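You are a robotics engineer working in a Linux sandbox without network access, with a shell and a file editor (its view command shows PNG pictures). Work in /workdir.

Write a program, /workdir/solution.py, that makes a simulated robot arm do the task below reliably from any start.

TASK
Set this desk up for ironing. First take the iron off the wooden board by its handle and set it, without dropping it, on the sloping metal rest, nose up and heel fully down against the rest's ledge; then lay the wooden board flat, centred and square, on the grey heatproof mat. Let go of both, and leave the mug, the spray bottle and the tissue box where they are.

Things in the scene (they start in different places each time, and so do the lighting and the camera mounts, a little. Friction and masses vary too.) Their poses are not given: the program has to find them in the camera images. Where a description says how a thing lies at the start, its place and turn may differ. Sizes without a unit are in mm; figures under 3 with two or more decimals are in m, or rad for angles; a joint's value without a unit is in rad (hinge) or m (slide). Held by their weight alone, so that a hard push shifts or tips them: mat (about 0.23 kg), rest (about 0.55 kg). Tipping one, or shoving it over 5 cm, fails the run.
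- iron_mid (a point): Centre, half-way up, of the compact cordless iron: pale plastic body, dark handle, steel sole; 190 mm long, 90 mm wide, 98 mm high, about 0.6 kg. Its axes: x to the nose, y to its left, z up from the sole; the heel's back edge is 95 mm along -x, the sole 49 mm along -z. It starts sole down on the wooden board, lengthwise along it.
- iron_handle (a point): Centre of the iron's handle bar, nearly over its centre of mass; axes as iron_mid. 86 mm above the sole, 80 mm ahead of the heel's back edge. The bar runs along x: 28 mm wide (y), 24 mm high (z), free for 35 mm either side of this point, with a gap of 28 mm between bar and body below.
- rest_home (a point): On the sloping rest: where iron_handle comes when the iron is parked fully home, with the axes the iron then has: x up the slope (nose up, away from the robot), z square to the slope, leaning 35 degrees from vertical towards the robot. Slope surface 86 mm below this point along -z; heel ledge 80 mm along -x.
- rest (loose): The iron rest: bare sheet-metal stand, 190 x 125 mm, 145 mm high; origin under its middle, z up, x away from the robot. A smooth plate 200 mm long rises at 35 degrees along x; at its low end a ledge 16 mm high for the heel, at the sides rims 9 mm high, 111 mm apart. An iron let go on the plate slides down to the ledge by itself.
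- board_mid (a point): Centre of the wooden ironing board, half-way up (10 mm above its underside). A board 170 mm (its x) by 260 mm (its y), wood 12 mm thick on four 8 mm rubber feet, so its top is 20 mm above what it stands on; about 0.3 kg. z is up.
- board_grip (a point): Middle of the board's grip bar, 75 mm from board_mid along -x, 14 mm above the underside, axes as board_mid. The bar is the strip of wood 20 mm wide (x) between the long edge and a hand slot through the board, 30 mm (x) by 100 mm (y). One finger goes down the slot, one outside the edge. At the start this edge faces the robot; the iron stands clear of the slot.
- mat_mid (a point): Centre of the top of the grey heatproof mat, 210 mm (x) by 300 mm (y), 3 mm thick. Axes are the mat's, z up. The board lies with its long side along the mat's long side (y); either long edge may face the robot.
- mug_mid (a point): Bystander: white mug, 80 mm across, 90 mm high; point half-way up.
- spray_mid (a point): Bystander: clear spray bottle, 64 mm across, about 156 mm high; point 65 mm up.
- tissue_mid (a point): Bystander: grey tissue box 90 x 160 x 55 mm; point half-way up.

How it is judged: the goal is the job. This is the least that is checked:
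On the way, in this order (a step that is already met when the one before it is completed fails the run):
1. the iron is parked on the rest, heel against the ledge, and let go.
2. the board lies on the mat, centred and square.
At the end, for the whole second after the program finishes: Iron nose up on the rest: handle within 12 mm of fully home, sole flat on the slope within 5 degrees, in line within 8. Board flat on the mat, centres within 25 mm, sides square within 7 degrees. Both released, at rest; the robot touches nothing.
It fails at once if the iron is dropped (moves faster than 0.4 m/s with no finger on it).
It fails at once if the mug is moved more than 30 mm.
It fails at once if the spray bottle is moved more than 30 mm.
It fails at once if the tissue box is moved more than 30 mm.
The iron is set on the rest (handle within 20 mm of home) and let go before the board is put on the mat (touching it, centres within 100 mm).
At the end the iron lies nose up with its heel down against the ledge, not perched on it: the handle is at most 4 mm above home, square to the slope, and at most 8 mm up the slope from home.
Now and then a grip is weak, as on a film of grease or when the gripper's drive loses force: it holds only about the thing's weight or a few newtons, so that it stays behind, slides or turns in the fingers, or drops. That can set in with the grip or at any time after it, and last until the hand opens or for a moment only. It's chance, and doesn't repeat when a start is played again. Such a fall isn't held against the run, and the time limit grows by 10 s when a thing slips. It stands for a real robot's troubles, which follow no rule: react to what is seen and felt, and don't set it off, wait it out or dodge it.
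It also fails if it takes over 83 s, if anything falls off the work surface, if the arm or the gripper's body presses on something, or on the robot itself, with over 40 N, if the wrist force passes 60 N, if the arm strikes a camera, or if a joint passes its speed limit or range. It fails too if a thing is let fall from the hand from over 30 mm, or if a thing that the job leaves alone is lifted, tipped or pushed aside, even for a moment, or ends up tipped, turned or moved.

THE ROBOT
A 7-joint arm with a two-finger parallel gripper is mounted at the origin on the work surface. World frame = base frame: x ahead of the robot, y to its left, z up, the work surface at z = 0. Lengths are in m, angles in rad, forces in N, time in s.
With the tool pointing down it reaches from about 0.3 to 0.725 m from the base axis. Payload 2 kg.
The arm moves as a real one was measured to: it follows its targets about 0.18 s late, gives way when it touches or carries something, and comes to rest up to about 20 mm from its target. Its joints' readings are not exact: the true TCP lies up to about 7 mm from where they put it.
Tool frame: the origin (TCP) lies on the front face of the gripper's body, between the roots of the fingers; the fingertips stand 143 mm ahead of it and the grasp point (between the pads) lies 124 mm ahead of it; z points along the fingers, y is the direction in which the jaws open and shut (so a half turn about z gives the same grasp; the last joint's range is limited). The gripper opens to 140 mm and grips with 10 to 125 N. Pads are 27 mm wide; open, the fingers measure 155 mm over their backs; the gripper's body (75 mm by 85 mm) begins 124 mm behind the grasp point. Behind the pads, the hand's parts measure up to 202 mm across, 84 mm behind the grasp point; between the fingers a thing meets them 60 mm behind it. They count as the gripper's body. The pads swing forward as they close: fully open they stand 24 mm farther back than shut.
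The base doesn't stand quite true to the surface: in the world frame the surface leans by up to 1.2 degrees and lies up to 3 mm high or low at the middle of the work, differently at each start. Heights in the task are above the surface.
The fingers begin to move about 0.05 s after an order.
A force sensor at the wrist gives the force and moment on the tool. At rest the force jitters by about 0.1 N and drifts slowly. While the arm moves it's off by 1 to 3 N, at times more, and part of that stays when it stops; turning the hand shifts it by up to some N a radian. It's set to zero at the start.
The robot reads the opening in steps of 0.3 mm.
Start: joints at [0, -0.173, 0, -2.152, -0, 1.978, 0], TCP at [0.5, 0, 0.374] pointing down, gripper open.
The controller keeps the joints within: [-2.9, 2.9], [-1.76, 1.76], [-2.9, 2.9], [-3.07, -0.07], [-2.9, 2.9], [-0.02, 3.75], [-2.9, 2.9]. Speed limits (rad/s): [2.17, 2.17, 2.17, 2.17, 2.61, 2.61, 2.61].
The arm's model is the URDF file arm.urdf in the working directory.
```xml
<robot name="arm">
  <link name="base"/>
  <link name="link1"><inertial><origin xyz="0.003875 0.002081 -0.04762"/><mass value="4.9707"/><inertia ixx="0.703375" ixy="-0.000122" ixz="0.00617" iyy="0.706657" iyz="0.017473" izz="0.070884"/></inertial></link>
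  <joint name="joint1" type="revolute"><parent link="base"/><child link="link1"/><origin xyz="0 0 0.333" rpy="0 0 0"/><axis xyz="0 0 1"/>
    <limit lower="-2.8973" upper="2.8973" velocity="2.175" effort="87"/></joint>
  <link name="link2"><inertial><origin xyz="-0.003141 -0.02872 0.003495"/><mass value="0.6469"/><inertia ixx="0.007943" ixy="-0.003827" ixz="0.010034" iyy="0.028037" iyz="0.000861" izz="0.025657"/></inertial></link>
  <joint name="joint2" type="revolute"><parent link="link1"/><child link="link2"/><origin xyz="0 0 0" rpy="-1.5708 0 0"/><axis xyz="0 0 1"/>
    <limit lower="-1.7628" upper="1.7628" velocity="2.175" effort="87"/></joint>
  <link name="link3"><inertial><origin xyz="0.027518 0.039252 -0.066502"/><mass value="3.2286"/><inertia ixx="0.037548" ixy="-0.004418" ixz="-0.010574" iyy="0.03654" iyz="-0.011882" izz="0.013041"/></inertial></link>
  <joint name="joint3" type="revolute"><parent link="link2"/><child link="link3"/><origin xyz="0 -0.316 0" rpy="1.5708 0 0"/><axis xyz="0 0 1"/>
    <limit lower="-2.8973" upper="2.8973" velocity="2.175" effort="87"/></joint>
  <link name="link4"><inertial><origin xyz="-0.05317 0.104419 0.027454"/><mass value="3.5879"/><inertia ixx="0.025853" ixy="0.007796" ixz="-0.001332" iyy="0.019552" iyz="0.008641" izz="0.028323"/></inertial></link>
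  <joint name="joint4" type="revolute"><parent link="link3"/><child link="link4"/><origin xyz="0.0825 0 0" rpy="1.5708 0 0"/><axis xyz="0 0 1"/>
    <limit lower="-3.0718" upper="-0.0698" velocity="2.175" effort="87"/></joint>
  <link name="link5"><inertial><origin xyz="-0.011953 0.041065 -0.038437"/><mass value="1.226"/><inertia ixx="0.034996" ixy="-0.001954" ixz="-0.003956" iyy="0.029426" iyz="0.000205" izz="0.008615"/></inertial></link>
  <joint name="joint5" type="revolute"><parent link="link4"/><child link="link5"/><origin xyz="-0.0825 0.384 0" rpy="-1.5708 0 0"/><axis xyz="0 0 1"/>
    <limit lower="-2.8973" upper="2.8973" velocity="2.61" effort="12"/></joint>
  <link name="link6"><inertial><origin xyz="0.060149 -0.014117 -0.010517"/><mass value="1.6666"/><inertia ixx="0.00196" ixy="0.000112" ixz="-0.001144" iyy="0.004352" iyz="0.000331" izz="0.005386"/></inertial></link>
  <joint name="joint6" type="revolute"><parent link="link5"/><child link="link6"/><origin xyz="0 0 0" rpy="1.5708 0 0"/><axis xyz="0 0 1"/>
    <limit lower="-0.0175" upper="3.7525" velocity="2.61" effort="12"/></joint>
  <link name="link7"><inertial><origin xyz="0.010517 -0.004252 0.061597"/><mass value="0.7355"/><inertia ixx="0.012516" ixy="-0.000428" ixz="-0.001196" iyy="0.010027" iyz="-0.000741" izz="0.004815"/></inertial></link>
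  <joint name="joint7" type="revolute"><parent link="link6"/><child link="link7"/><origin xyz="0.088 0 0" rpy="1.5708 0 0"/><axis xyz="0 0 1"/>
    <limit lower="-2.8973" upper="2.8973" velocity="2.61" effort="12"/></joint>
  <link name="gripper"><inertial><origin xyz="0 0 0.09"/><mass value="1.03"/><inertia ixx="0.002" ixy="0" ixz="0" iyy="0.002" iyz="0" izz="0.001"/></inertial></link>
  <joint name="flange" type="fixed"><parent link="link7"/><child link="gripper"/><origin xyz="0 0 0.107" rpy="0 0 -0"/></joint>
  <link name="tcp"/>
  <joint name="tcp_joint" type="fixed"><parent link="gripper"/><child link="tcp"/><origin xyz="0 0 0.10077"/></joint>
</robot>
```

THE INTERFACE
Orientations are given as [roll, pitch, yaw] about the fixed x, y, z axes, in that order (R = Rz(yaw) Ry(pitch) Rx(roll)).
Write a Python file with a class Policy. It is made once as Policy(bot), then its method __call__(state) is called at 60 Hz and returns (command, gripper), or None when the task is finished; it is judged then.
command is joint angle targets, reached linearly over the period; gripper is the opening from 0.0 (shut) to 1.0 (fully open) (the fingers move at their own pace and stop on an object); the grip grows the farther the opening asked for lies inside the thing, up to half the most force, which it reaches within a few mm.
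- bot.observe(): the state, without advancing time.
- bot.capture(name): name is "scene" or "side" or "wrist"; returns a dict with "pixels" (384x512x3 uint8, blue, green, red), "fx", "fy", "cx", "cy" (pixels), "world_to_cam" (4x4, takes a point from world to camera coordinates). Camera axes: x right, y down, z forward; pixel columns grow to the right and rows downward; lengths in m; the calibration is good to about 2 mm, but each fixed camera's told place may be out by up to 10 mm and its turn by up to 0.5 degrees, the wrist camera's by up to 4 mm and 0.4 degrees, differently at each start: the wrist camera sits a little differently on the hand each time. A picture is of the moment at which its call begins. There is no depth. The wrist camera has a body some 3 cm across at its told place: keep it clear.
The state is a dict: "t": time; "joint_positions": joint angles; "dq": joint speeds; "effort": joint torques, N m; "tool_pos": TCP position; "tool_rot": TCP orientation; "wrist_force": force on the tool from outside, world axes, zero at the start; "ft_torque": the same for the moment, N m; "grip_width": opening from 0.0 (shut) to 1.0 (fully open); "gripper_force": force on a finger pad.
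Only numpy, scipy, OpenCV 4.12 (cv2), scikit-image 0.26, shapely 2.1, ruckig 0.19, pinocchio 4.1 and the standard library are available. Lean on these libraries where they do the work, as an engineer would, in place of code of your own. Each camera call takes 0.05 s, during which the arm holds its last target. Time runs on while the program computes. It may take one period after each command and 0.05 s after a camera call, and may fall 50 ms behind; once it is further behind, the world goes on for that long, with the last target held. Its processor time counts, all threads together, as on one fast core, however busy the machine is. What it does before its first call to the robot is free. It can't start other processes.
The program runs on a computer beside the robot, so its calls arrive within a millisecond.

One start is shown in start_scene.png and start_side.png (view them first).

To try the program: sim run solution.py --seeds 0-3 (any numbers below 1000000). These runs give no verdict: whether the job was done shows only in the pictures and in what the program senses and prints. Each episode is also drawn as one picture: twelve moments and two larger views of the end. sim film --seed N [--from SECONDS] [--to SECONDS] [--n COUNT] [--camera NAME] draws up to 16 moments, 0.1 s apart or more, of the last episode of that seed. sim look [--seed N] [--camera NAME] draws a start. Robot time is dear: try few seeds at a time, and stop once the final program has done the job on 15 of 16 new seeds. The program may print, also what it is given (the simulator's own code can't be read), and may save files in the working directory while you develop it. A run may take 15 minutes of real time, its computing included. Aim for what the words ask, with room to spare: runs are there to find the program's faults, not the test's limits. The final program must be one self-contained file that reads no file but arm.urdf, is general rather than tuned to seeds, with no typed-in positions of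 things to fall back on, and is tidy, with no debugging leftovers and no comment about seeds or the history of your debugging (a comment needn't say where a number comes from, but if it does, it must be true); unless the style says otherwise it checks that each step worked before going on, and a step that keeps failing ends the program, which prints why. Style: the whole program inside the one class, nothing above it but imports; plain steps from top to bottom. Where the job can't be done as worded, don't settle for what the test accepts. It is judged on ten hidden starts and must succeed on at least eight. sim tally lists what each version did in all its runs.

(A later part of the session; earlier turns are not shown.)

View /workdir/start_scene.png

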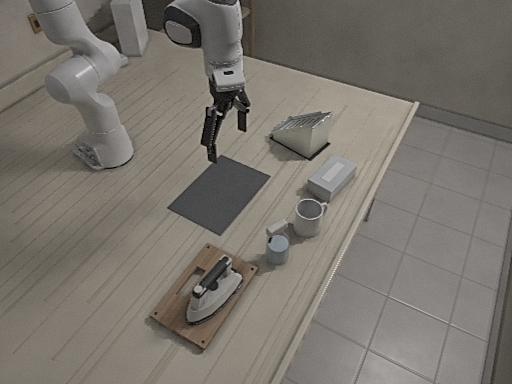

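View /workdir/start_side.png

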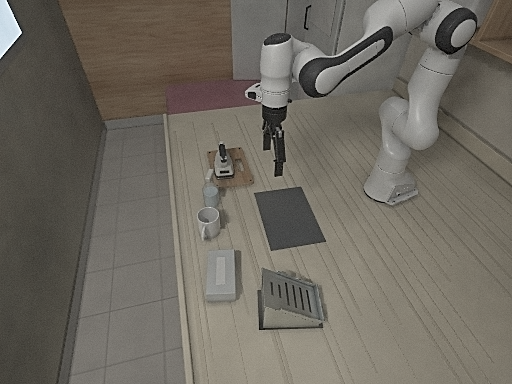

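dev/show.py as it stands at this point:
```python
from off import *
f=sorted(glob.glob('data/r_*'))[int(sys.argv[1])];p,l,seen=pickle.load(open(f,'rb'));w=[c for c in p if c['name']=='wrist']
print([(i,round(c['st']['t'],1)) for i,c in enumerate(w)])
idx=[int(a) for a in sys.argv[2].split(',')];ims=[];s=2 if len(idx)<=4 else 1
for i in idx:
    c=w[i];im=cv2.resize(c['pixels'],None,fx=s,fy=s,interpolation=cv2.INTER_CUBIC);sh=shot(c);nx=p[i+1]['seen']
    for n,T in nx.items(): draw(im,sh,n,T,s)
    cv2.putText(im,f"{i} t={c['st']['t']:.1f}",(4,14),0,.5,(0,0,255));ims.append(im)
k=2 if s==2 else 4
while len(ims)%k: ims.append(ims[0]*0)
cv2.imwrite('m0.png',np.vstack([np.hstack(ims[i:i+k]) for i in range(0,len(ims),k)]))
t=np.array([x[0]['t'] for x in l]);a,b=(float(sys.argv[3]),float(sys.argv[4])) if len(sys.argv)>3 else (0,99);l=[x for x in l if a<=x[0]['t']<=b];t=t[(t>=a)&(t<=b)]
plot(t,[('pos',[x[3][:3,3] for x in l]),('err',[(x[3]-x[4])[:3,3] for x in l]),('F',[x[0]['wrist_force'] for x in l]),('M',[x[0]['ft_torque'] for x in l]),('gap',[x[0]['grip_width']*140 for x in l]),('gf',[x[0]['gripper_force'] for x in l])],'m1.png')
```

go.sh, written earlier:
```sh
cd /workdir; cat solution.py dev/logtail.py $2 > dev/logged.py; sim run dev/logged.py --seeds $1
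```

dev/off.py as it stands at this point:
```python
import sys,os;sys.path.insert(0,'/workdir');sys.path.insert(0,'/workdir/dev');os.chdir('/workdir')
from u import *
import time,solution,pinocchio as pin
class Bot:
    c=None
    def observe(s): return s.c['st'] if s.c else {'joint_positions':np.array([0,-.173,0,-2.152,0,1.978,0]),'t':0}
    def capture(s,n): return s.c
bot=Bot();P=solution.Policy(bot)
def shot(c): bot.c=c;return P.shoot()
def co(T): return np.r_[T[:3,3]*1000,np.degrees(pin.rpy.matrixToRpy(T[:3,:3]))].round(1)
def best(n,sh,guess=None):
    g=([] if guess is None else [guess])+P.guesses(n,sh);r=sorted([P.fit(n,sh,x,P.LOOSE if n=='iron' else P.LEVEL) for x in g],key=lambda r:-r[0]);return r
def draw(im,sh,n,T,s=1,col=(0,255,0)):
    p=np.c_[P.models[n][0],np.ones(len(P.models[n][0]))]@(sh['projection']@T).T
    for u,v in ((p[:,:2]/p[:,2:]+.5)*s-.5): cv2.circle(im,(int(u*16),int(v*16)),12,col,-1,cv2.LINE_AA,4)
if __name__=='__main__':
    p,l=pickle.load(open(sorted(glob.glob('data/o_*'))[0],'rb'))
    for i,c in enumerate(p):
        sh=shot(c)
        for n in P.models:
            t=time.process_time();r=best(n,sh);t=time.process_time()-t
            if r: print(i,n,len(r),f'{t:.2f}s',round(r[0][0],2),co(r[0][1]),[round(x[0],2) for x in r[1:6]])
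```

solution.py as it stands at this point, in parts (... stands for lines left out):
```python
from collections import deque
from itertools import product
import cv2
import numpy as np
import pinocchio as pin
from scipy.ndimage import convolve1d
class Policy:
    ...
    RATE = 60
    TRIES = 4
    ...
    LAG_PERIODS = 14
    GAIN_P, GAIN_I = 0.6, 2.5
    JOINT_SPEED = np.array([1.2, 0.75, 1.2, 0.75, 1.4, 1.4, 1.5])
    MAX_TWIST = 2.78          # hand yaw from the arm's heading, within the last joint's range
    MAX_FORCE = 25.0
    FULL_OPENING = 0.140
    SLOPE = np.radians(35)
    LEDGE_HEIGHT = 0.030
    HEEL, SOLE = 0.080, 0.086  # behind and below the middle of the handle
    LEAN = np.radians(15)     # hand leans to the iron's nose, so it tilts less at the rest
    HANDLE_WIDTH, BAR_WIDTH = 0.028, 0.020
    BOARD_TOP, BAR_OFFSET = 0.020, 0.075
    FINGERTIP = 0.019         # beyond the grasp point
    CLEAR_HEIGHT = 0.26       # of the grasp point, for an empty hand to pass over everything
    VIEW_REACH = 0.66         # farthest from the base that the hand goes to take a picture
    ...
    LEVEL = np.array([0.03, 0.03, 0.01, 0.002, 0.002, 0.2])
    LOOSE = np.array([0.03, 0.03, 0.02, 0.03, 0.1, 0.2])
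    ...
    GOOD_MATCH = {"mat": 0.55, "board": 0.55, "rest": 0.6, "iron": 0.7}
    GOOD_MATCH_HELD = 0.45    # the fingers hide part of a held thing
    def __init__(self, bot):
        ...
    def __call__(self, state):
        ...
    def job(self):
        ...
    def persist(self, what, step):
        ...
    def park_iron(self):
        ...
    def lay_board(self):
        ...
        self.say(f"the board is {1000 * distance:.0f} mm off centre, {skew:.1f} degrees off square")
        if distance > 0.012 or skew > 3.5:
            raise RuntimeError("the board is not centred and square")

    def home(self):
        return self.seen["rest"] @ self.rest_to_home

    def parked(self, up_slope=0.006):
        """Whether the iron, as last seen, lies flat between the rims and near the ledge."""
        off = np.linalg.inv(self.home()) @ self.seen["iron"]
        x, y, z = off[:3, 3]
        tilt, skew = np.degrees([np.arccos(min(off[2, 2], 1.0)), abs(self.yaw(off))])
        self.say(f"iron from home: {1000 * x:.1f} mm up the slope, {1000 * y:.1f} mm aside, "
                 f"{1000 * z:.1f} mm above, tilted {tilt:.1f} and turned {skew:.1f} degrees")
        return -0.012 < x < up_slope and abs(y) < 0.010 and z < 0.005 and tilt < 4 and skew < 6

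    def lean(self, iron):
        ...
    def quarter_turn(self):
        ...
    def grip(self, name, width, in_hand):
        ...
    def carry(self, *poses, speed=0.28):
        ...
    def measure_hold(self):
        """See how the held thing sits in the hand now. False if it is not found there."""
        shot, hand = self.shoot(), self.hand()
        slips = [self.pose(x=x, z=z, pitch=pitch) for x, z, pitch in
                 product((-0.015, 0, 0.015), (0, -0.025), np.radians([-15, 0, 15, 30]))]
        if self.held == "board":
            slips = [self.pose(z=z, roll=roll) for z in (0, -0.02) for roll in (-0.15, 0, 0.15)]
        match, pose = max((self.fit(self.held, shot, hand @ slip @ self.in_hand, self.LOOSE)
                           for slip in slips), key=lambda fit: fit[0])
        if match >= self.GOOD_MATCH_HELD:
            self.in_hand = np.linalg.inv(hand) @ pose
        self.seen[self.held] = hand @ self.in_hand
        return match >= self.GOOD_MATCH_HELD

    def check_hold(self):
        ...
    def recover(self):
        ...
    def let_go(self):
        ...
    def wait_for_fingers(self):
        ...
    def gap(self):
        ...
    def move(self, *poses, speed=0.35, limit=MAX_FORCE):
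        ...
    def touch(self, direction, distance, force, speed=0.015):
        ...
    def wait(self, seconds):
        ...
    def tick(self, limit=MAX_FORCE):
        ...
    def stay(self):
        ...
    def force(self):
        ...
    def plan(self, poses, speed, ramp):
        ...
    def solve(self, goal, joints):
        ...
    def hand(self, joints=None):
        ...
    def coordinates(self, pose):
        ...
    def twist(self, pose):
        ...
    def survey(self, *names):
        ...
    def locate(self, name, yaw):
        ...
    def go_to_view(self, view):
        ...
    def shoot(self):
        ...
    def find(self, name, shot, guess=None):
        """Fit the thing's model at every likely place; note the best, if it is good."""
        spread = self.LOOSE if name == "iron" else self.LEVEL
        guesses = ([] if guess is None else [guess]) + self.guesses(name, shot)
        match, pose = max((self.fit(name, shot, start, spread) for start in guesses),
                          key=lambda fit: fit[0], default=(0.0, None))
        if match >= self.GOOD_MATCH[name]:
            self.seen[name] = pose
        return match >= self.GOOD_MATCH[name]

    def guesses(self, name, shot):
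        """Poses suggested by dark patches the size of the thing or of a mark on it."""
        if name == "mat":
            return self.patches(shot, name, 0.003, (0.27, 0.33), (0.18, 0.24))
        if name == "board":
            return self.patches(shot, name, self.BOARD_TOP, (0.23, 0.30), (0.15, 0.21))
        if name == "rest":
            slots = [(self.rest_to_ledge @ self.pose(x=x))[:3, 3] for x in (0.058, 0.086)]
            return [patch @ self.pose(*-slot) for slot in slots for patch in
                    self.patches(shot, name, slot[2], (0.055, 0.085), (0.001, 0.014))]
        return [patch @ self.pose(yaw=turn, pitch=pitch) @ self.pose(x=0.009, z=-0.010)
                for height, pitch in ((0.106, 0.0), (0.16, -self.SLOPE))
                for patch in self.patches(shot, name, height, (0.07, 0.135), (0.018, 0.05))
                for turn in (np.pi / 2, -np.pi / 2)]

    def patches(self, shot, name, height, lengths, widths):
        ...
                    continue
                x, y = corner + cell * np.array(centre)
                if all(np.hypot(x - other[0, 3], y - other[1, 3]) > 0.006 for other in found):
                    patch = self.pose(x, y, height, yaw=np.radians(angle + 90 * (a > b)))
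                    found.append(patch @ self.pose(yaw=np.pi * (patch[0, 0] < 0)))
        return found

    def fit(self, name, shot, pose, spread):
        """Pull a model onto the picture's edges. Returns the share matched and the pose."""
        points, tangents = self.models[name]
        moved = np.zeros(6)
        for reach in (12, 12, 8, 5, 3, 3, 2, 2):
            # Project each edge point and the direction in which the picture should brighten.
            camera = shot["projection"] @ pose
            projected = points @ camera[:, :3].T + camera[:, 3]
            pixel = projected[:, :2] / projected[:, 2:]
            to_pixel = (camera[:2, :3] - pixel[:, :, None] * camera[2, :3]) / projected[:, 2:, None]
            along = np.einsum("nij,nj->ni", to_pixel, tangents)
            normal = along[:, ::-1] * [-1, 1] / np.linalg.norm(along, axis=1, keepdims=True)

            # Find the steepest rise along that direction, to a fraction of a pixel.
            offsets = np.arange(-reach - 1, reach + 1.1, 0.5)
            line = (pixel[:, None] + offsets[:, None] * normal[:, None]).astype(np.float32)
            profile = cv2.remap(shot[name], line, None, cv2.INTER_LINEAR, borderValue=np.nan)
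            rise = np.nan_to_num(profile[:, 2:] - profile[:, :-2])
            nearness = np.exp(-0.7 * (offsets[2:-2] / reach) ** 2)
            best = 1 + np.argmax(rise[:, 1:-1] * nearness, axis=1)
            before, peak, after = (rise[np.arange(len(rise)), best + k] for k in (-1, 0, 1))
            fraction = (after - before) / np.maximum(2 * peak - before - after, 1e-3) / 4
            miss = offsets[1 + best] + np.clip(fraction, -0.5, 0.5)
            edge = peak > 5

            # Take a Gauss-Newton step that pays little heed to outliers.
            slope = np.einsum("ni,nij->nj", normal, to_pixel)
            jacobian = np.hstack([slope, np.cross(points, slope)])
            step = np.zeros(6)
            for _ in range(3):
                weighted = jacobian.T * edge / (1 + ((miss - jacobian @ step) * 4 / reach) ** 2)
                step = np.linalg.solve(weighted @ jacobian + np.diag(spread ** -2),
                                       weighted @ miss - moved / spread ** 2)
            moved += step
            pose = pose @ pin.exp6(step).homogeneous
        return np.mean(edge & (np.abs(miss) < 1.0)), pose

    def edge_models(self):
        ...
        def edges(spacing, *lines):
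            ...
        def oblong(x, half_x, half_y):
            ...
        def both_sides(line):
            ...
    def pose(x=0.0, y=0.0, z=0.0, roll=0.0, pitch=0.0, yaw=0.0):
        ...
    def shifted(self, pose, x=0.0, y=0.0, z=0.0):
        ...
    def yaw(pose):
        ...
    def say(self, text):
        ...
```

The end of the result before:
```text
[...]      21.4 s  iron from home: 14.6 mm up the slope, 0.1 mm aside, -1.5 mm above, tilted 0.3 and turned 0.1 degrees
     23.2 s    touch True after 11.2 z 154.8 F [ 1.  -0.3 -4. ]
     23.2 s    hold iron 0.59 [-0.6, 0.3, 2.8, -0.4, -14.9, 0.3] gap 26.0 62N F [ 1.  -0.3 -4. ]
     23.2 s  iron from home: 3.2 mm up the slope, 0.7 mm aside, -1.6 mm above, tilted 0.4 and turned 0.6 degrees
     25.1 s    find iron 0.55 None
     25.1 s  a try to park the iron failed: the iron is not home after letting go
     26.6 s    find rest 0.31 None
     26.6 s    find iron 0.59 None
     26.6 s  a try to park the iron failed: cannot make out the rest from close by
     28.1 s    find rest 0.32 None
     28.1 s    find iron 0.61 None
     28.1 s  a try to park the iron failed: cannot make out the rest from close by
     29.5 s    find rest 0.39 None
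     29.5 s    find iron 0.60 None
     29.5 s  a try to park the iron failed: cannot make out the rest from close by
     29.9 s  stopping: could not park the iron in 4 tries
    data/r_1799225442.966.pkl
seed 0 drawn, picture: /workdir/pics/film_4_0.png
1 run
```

```bash
cd /workdir/dev; python3 show.py -1 7,9,10,11 15 26; python3 -c "
from off import *
p,l,seen=pickle.load(open(sorted(glob.glob('data/r_*'))[-1],'rb'))
P.seen=seen;H=P.home()
for i in (10,11,12):
  r=best('iron',shot(p[i]),H)
  print([(round(float(m),2),co(np.linalg.inv(H)@T).tolist()) for m,T in r[:3]])
"
```

View /workdir/m0.png

View /workdir/m1.png

```text
[(0, 1.9), (1, 2.1), (2, 4.6), (3, 7.7), (4, 9.1), (5, 13.0), (6, 16.5), (7, 18.2), (8, 21.4), (9, 23.2), (10, 25.1), (11, 26.6), (12, 28.1), (13, 29.5)]
[(0.55, [5.8, -0.9, 18.4, 2.1, 5.0, -0.8]), (0.5, [246.6, -59.8, -157.3, 33.0, -66.3, 155.5]), (0.44, [319.3, 23.9, -342.3, -43.3, -53.9, -110.4])]
[(0.59, [9.2, -1.7, 11.2, 1.3, 5.7, -0.6]), (0.33, [144.1, -106.7, -213.4, 33.0, -12.2, 112.9]), (0.32, [285.8, -19.0, -190.0, -29.5, -13.3, -82.2])]
[(0.61, [9.8, -1.9, 12.0, 1.4, 5.9, -0.5]), (0.41, [145.9, 8.6, -185.7, 28.6, 6.0, 89.7]), (0.4, [145.4, 5.4, -182.6, -28.5, 5.1, -87.7])]
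```

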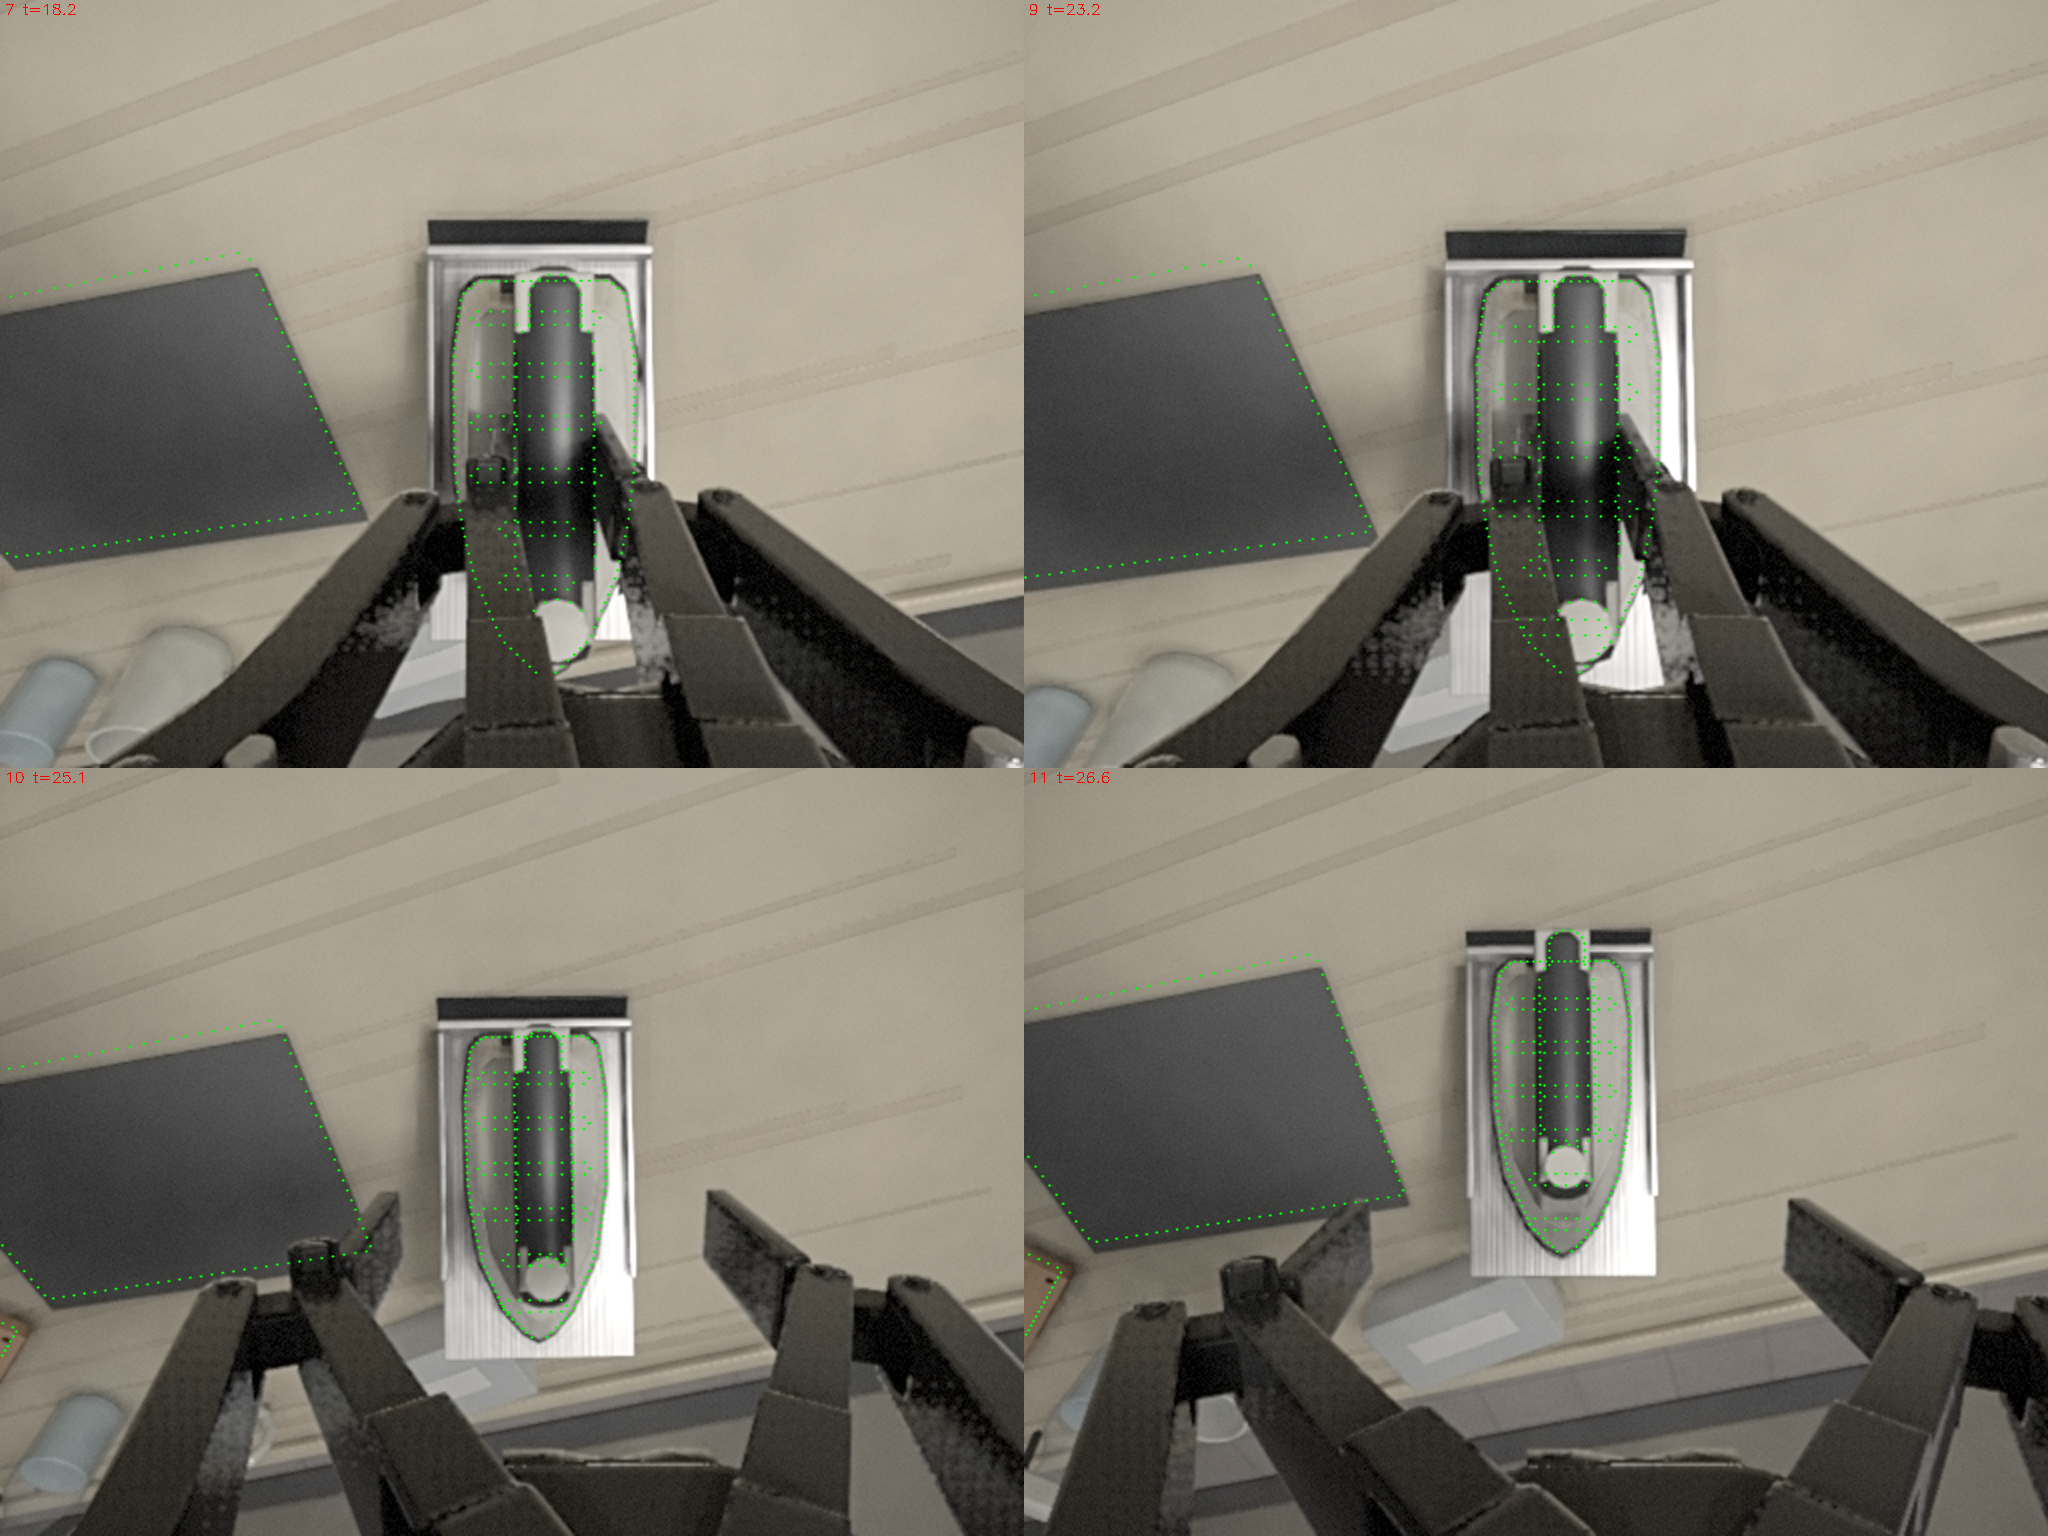

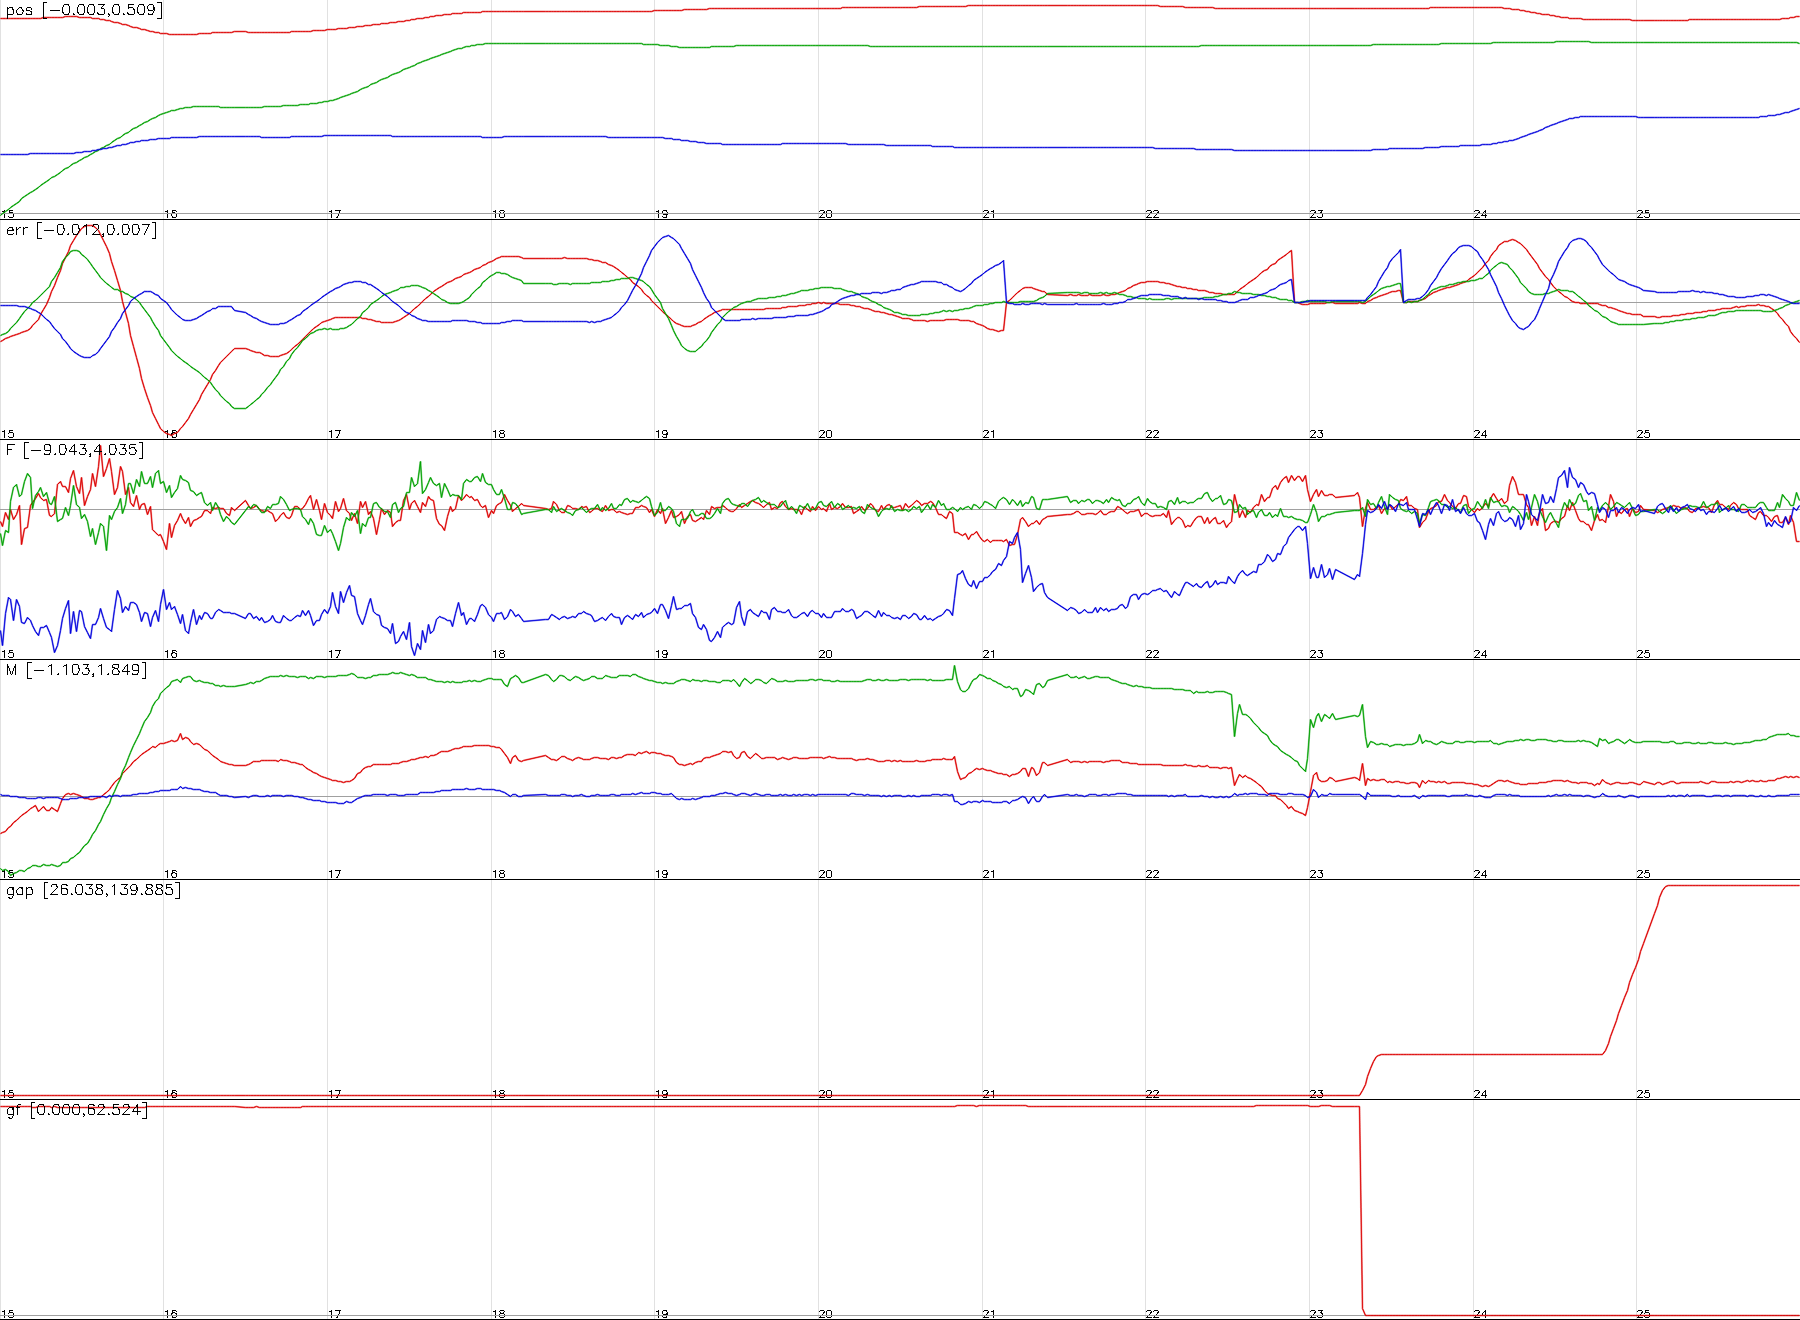

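```bash
cd /workdir; python3 - <<'E'
s=open('solution.py').read()
s=s.replace('''            # Find the steepest rise along that direction, to a fraction of a pixel.''','''            # Find a near, steep rise along that direction, to a fraction of a pixel.''')
s=s.replace('''            best = 1 + np.argmax(rise[:, 1:-1] * nearness, axis=1)
''','''            crest = (rise[:, 1:-1] >= rise[:, :-2]) & (rise[:, 1:-1] > rise[:, 2:])
            best = 1 + np.argmax(crest * np.tanh(rise[:, 1:-1] / 15) * nearness, axis=1)
''').replace("edge = peak > 5","edge = (peak > 5) & crest.any(axis=1)").replace('np.exp(-0.7 *','np.exp(-1.0 *')
s=s.replace('''    def fit(self, name, shot, pose, spread):
''','''    def best_fit(self, name, shot, starts, spread):
        """Fit from each start, then once more from the best. Returns the match and the pose."""
        def best(fits):
            return max(fits, key=lambda fit: fit[0])

        if not starts:
            return 0.0, None
        fits = [self.fit(name, shot, start, spread, (12, 10, 7, 5, 3, 2)) for start in starts]
        return best(self.fit(name, shot, start, spread, (5, 4, 3, 2, 2))
                    for start in (starts[0], best(fits)[1]))

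    def fit(self, name, shot, pose, spread, reaches):
''').replace("for reach in (12, 12, 8, 5, 3, 3, 2, 2):","for reach in reaches:")
s=s.replace('''        match, pose = max((self.fit(name, shot, start, spread) for start in guesses),
                          key=lambda fit: fit[0], default=(0.0, None))
''','''        match, pose = self.best_fit(name, shot, guesses, spread)
''')
s=s.replace('''        match, pose = max((self.fit(self.held, shot, hand @ slip @ self.in_hand, self.LOOSE)
                           for slip in slips), key=lambda fit: fit[0])
''','''        starts = [hand @ slip @ self.in_hand for slip in slips]
        match, pose = self.best_fit(self.held, shot, starts, self.LOOSE)
''').replace("product((-0.015, 0, 0.015), (0, -0.025), np.radians([-15, 0, 15, 30]))","product((0, -0.015, 0.015), (0, -0.025), np.radians([0, -15, 15, 30]))").replace("(-0.15, 0, 0.15)","(0, -0.15, 0.15)")
open('solution.py','w').write(s)
s=open('dev/off.py').read()
s=s.replace("P.LEVEL) for x in g]","P.LEVEL,(12,10,7,5,3,2)) for x in g]")
open('dev/off.py','w').write(s)
E
cd dev; cat > basin.py <<'E'
from off import *
rng=np.random.default_rng(0)
p,l,seen=pickle.load(open(sorted(glob.glob('data/r_*'))[1],'rb'))
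P.seen=seen;H=P.home()
for i in (3,4,5,6,7,8,9,10,11,12):
    sh=shot(p[i]);g=H if i>=10 else p[i+1]['seen']['iron']
    m,T=P.best_fit('iron',sh,[g]+(P.guesses('iron',sh) if i not in range(5,10) else []),P.LOOSE)
    ok=[];bad=[]
    for k in range(30):
        s=T@P.pose(*rng.normal(0,[.008,.005,.008,.02,.08,.04]));m2,U=P.best_fit('iron',sh,[s],P.LOOSE);e=np.linalg.norm((U-T)[:3,3]);ok.append(e<.004)
        if e>=.004: bad.append(round(float(m2),2))
    print(i,round(m,2),co(np.linalg.inv(H)@T) if i>=7 else co(T),np.mean(ok).round(2),sorted(bad)[::-1][:5], 'no guess', round(P.best_fit('iron',sh,P.guesses('iron',sh),P.LOOSE)[0],2))
E
OMP_NUM_THREADS=1 python3 basin.py
```

```text
3 0.99 [ 592.7 -231.5  108.9    0.    -0.3  -45.2] 0.87 [0.9, 0.85, 0.85, 0.79] no guess 0.99
4 0.99 [ 593.8 -230.1  109.2    0.2   -0.3  -45.1] 0.9 [0.72, 0.55, 0.54] no guess 0.99
5 0.63 [ 594.7 -229.9  149.7    0.5   -0.8  -44.6] 0.77 [0.53, 0.5, 0.38, 0.38, 0.37] no guess 0.31
6 0.67 [441.  260.  192.5   0.1 -34.5 -16.3] 0.83 [0.5, 0.49, 0.46, 0.46, 0.46] no guess 0.4
7 0.62 [15.8  3.  30.  -0.3 -0.3  0.1] 0.67 [0.56, 0.43, 0.42, 0.41, 0.39] no guess 0.44
8 0.61 [14.7  0.1 -1.5  0.2 -0.2  0.2] 0.47 [0.54, 0.45, 0.45, 0.44, 0.43] no guess 0.5
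9 0.58 [ 3.2  0.7 -1.6  0.1 -0.3  0.6] 0.6 [0.46, 0.44, 0.43, 0.42, 0.42] no guess 0.51
10 0.89 [ 3.2  0.3 -3.7  0.2 -0.1  0.6] 0.4 [0.62, 0.62, 0.61, 0.6, 0.6] no guess 0.32
11 0.93 [ 3.5 -1.2 -3.7  0.1  0.1  0.5] 0.87 [0.6, 0.55, 0.48, 0.47] no guess 0.32
12 0.92 [ 3.5 -1.4 -3.8  0.2  0.1  0.5] 0.83 [0.61, 0.55, 0.5, 0.46, 0.41] no guess 0.44
```

```bash
cd /workdir; python3 - <<'E'
s=open('solution.py').read()
a=s.index("        slips = [self.pose(x=x");b=s.index("        match, pose = self.best_fit(self.held")
s=s[:a]+'''        starts = self.variations(self.held, hand @ self.in_hand)
'''+s[b:]
s=s.replace('''guesses = ([] if guess is None else [guess]) + self.guesses(name, shot)''','''guesses = ([] if guess is None else self.variations(name, guess)) + self.guesses(name, shot)''')
s=s.replace('''    def guesses(self, name, shot):''','''    def variations(self, name, pose):
        """The pose, followed by others into which the thing could have slipped."""
        if name == "iron":
            return [pose @ self.pose(x=x, z=z, pitch=pitch) for x, z, pitch in
                    product((0, -0.015, 0.015), (0, -0.025), np.radians([0, -12, 12, 27]))]
        if name == "board":
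            return [pose @ self.pose(z=z, roll=roll, pitch=pitch) for z, roll, pitch in
                    product((0, -0.02), (0, -0.15, 0.15), (0, 0.15))] if self.held else [pose]
        return [pose]

    def guesses(self, name, shot):''')
s=s.replace("(0.07, 0.135), (0.018, 0.05)","(0.07, 0.16), (0.018, 0.045)").replace("up_slope=0.006","up_slope=0.008")
open('solution.py','w').write(s)
E
(cd dev; OMP_NUM_THREADS=1 python3 basin.py | tail -3); sh dev/go.sh 0-1
```

```text
10 0.89 [ 3.2  0.3 -3.7  0.2 -0.1  0.6] 0.4 [0.62, 0.62, 0.61, 0.6, 0.6] no guess 0.47
11 0.93 [ 3.5 -1.2 -3.7  0.1  0.1  0.5] 0.87 [0.6, 0.55, 0.48, 0.47] no guess 0.93
12 0.92 [ 3.5 -1.4 -3.8  0.2  0.1  0.5] 0.83 [0.61, 0.55, 0.5, 0.46, 0.41] no guess 0.93
seed 0: ran (48.97 s, 1.17 s of it while the program computed)
  peaks (forces smoothed over 0.04 s; joint_speed as a share of its limit): {'wrist_N': 8.25, 'joint_speed': 0.53}
  printed:
      1.9 s    find mat 1.00 [528.5, 91.9, 6.3, 0.0, -0.0, -5.5]
      1.9 s    find board 1.00 [629.1, -242.8, 28.5, -0.0, 0.0, 34.2]
      1.9 s    find rest 1.00 [470.7, 413.6, 4.6, 0.0, -0.0, -16.0]
      2.1 s    find iron 0.95 [603.1, -231.7, 105.7, -0.0, -1.0, -45.6]
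      4.6 s    find rest 1.00 [479.5, 416.4, 10.6, 0.0, 0.0, -15.9]
      7.7 s    find iron 1.00 [592.8, -231.5, 109.0, 0.0, -0.3, -45.2]
      9.1 s    find iron 0.98 [593.8, -230.1, 109.2, 0.2, -0.2, -45.1]
     13.1 s    hold iron 0.66 [-1.0, 0.4, 4.9, -0.1, -15.2, 0.3] gap 26.0 62N F [ 0.5 -0.5 -6.2]
     16.6 s    hold iron 0.69 [-1.1, 0.3, 5.0, -0.0, -14.9, 0.2] gap 26.0 62N F [ 0.3  0.2 -6.4]
     18.5 s    hold iron 0.66 [-0.9, 0.3, 3.5, -0.1, -14.9, 0.1] gap 26.0 62N F [ 0.3 -0.2 -6.3]
     21.6 s    touch True after 11.7 z 161.9 F [-0.7  0.6 -5.2]
     21.6 s    hold iron 0.63 [-0.5, 0.2, 2.6, -0.3, -15.0, 0.3] gap 26.0 62N F [-0.7  0.6 -5.2]
     21.6 s  iron from home: 14.6 mm up the slope, -0.0 mm aside, -1.4 mm above, tilted 0.3 and turned 0.1 degrees
     23.3 s    touch True after 11.6 z 155.0 F [ 0.8  0.1 -4.3]
     23.4 s    hold iron 0.63 [-0.6, 0.3, 2.6, -0.4, -15.1, 0.4] gap 26.0 62N F [ 0.8  0.1 -4.3]
     23.4 s  iron from home: 2.8 mm up the slope, 0.8 mm aside, -1.6 mm above, tilted 0.6 and turned 0.7 degrees
     25.2 s    find iron 0.92 [499.5, 410.9, 155.1, -0.3, -35.1, -15.3]
     25.2 s  iron from home: 2.7 mm up the slope, 0.3 mm aside, -4.0 mm above, tilted 0.2 and turned 0.5 degrees
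     25.2 s  the iron is parked
     27.5 s    find mat 1.00 [525.4, 95.5, 7.1, 0.0, 0.0, -5.4]
     29.4 s    find board 1.00 [620.4, -246.9, 22.4, -0.0, 0.0, 34.4]
     31.2 s    find board 0.80 [619.4, -243.9, 21.6, -0.0, -0.0, 34.3]
     34.7 s    touch True after 31.2 z 18.5 F [-0.9  0.4  4.2]
     37.2 s    hold board 0.45 [-0.6, 75.1, -0.3, 0.1, 0.1, 89.8] gap 16.6 61N F [ 0.5 -0.4 -2.7]
     40.9 s    hold board 0.45 [-1.8, 74.0, -1.5, -0.6, -0.5, 89.7] gap 16.6 61N F [ 0.3 -0.7 -3.3]
     44.0 s    touch True after 16.5 z 27.0 F [-1.8 -0.8  3. ]
     44.1 s    hold board 0.44 [-1.8, 74.0, -1.5, -0.6, -0.5, 89.7] gap 16.6 62N F [-1.8 -0.8  3. ]
     47.4 s    find board 1.00 [525.6, 91.4, 31.1, 0.1, -0.3, -5.3]
     47.4 s    find mat 1.00 [525.9, 95.5, 6.7, 0.0, 0.0, -5.4]
     47.4 s  the board is 4 mm off centre, 0.1 degrees off square
     47.4 s  the desk is set up
    data/r_1799225586.790.pkl
seed 1: ran (48.15 s, 1.18 s of it while the program computed)
  peaks (forces smoothed over 0.04 s; joint_speed as a share of its limit): {'wrist_N': 9.15, 'joint_speed': 0.6}
  printed:
      1.9 s    find mat 1.00 [547.3, 6.2, 2.4, -0.0, 0.0, 7.4]
      1.9 s    find board 1.00 [580.7, -306.3, 27.5, -0.0, 0.0, -13.1]
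      1.9 s    find rest 1.00 [427.9, 353.8, 4.3, 0.0, 0.0, 2.4]
      2.1 s    find iron 0.76 [589.0, -313.3, 106.2, -0.2, 0.6, 80.9]
      4.6 s    find rest 1.00 [436.4, 360.5, 2.9, 0.0, 0.0, 2.8]
      7.7 s    find iron 0.99 [582.3, -308.6, 109.5, 0.7, 0.2, 81.1]
      9.3 s    find iron 0.98 [580.5, -307.5, 109.0, 1.1, -0.1, 81.0]
     13.2 s    hold iron 0.69 [-1.4, -3.7, 5.7, -0.2, -14.7, 0.2] gap 26.0 61N F [ 0.   1.2 -6.7]
     16.7 s    hold iron 0.64 [-1.7, -3.1, 4.9, -0.1, -14.4, 0.3] gap 26.0 61N F [-0.1  0.2 -7.5]
     18.5 s    hold iron 0.64 [-1.1, -3.3, 4.1, -0.2, -14.6, 0.2] gap 26.0 61N F [ 0.1  0.  -7.3]
     21.6 s    touch True after 12.0 z 153.8 F [-1.   0.  -5.9]
     21.6 s    hold iron 0.56 [-1.0, -3.3, 3.5, -0.3, -14.4, 0.3] gap 26.0 61N F [-1.   0.  -5.9]
     21.6 s  iron from home: 14.9 mm up the slope, -0.5 mm aside, -1.4 mm above, tilted 0.1 and turned 0.0 degrees
     23.4 s    touch True after 11.9 z 148.0 F [ 0.8 -0.2 -5.2]
     23.5 s    hold iron 0.55 [-1.0, -3.4, 3.6, -0.3, -14.7, 0.3] gap 26.0 61N F [ 0.8 -0.2 -5.2]
     23.5 s  iron from home: 3.1 mm up the slope, 1.0 mm aside, 0.1 mm above, tilted 0.8 and turned 0.2 degrees
     25.3 s    find iron 0.77 [457.5, 363.3, 149.5, -0.5, -34.2, 3.5]
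     25.3 s  iron from home: 4.2 mm up the slope, 1.8 mm aside, -2.6 mm above, tilted 0.7 and turned 0.6 degrees
     25.3 s  the iron is parked
     27.7 s    find mat 1.00 [540.1, 9.5, 3.6, -0.0, 0.0, 7.4]
     29.6 s    find board 1.00 [564.8, -306.2, 21.5, -0.0, 0.0, -13.3]
     31.6 s    find board 0.75 [566.9, -302.3, 19.8, -0.1, 0.0, -13.2]
     35.0 s    touch True after 27.6 z 20.5 F [-1.3  0.6  3.9]
     37.5 s    hold board 0.52 [0.9, 72.9, 1.2, 0.4, 3.9, 90.8] gap 16.6 61N F [-0.4  0.6 -2.4]
     40.5 s    hold board 0.52 [0.6, 72.3, 1.2, 0.4, 4.2, 90.8] gap 16.6 61N F [-0.5  0.1 -2.6]
     43.0 s    touch True after 3.2 z 25.9 F [-2.2 -0.4  1.5]
     43.1 s    hold board 0.52 [0.9, 72.4, 1.6, 0.5, 4.4, 91.0] gap 16.6 63N F [-2.2 -0.4  1.5]
     46.6 s    find board 1.00 [540.5, 6.9, 26.4, 0.0, 0.0, 6.5]
     46.6 s    find mat 1.00 [540.4, 9.8, 2.8, -0.0, 0.0, 7.4]
     46.6 s  the board is 3 mm off centre, 0.9 degrees off square
     46.6 s  the desk is set up
    data/r_1799225586.525.pkl
seed 0 drawn, picture: /workdir/pics/film_6_0.png
seed 1 drawn, picture: /workdir/pics/film_6_1.png
2 run
```

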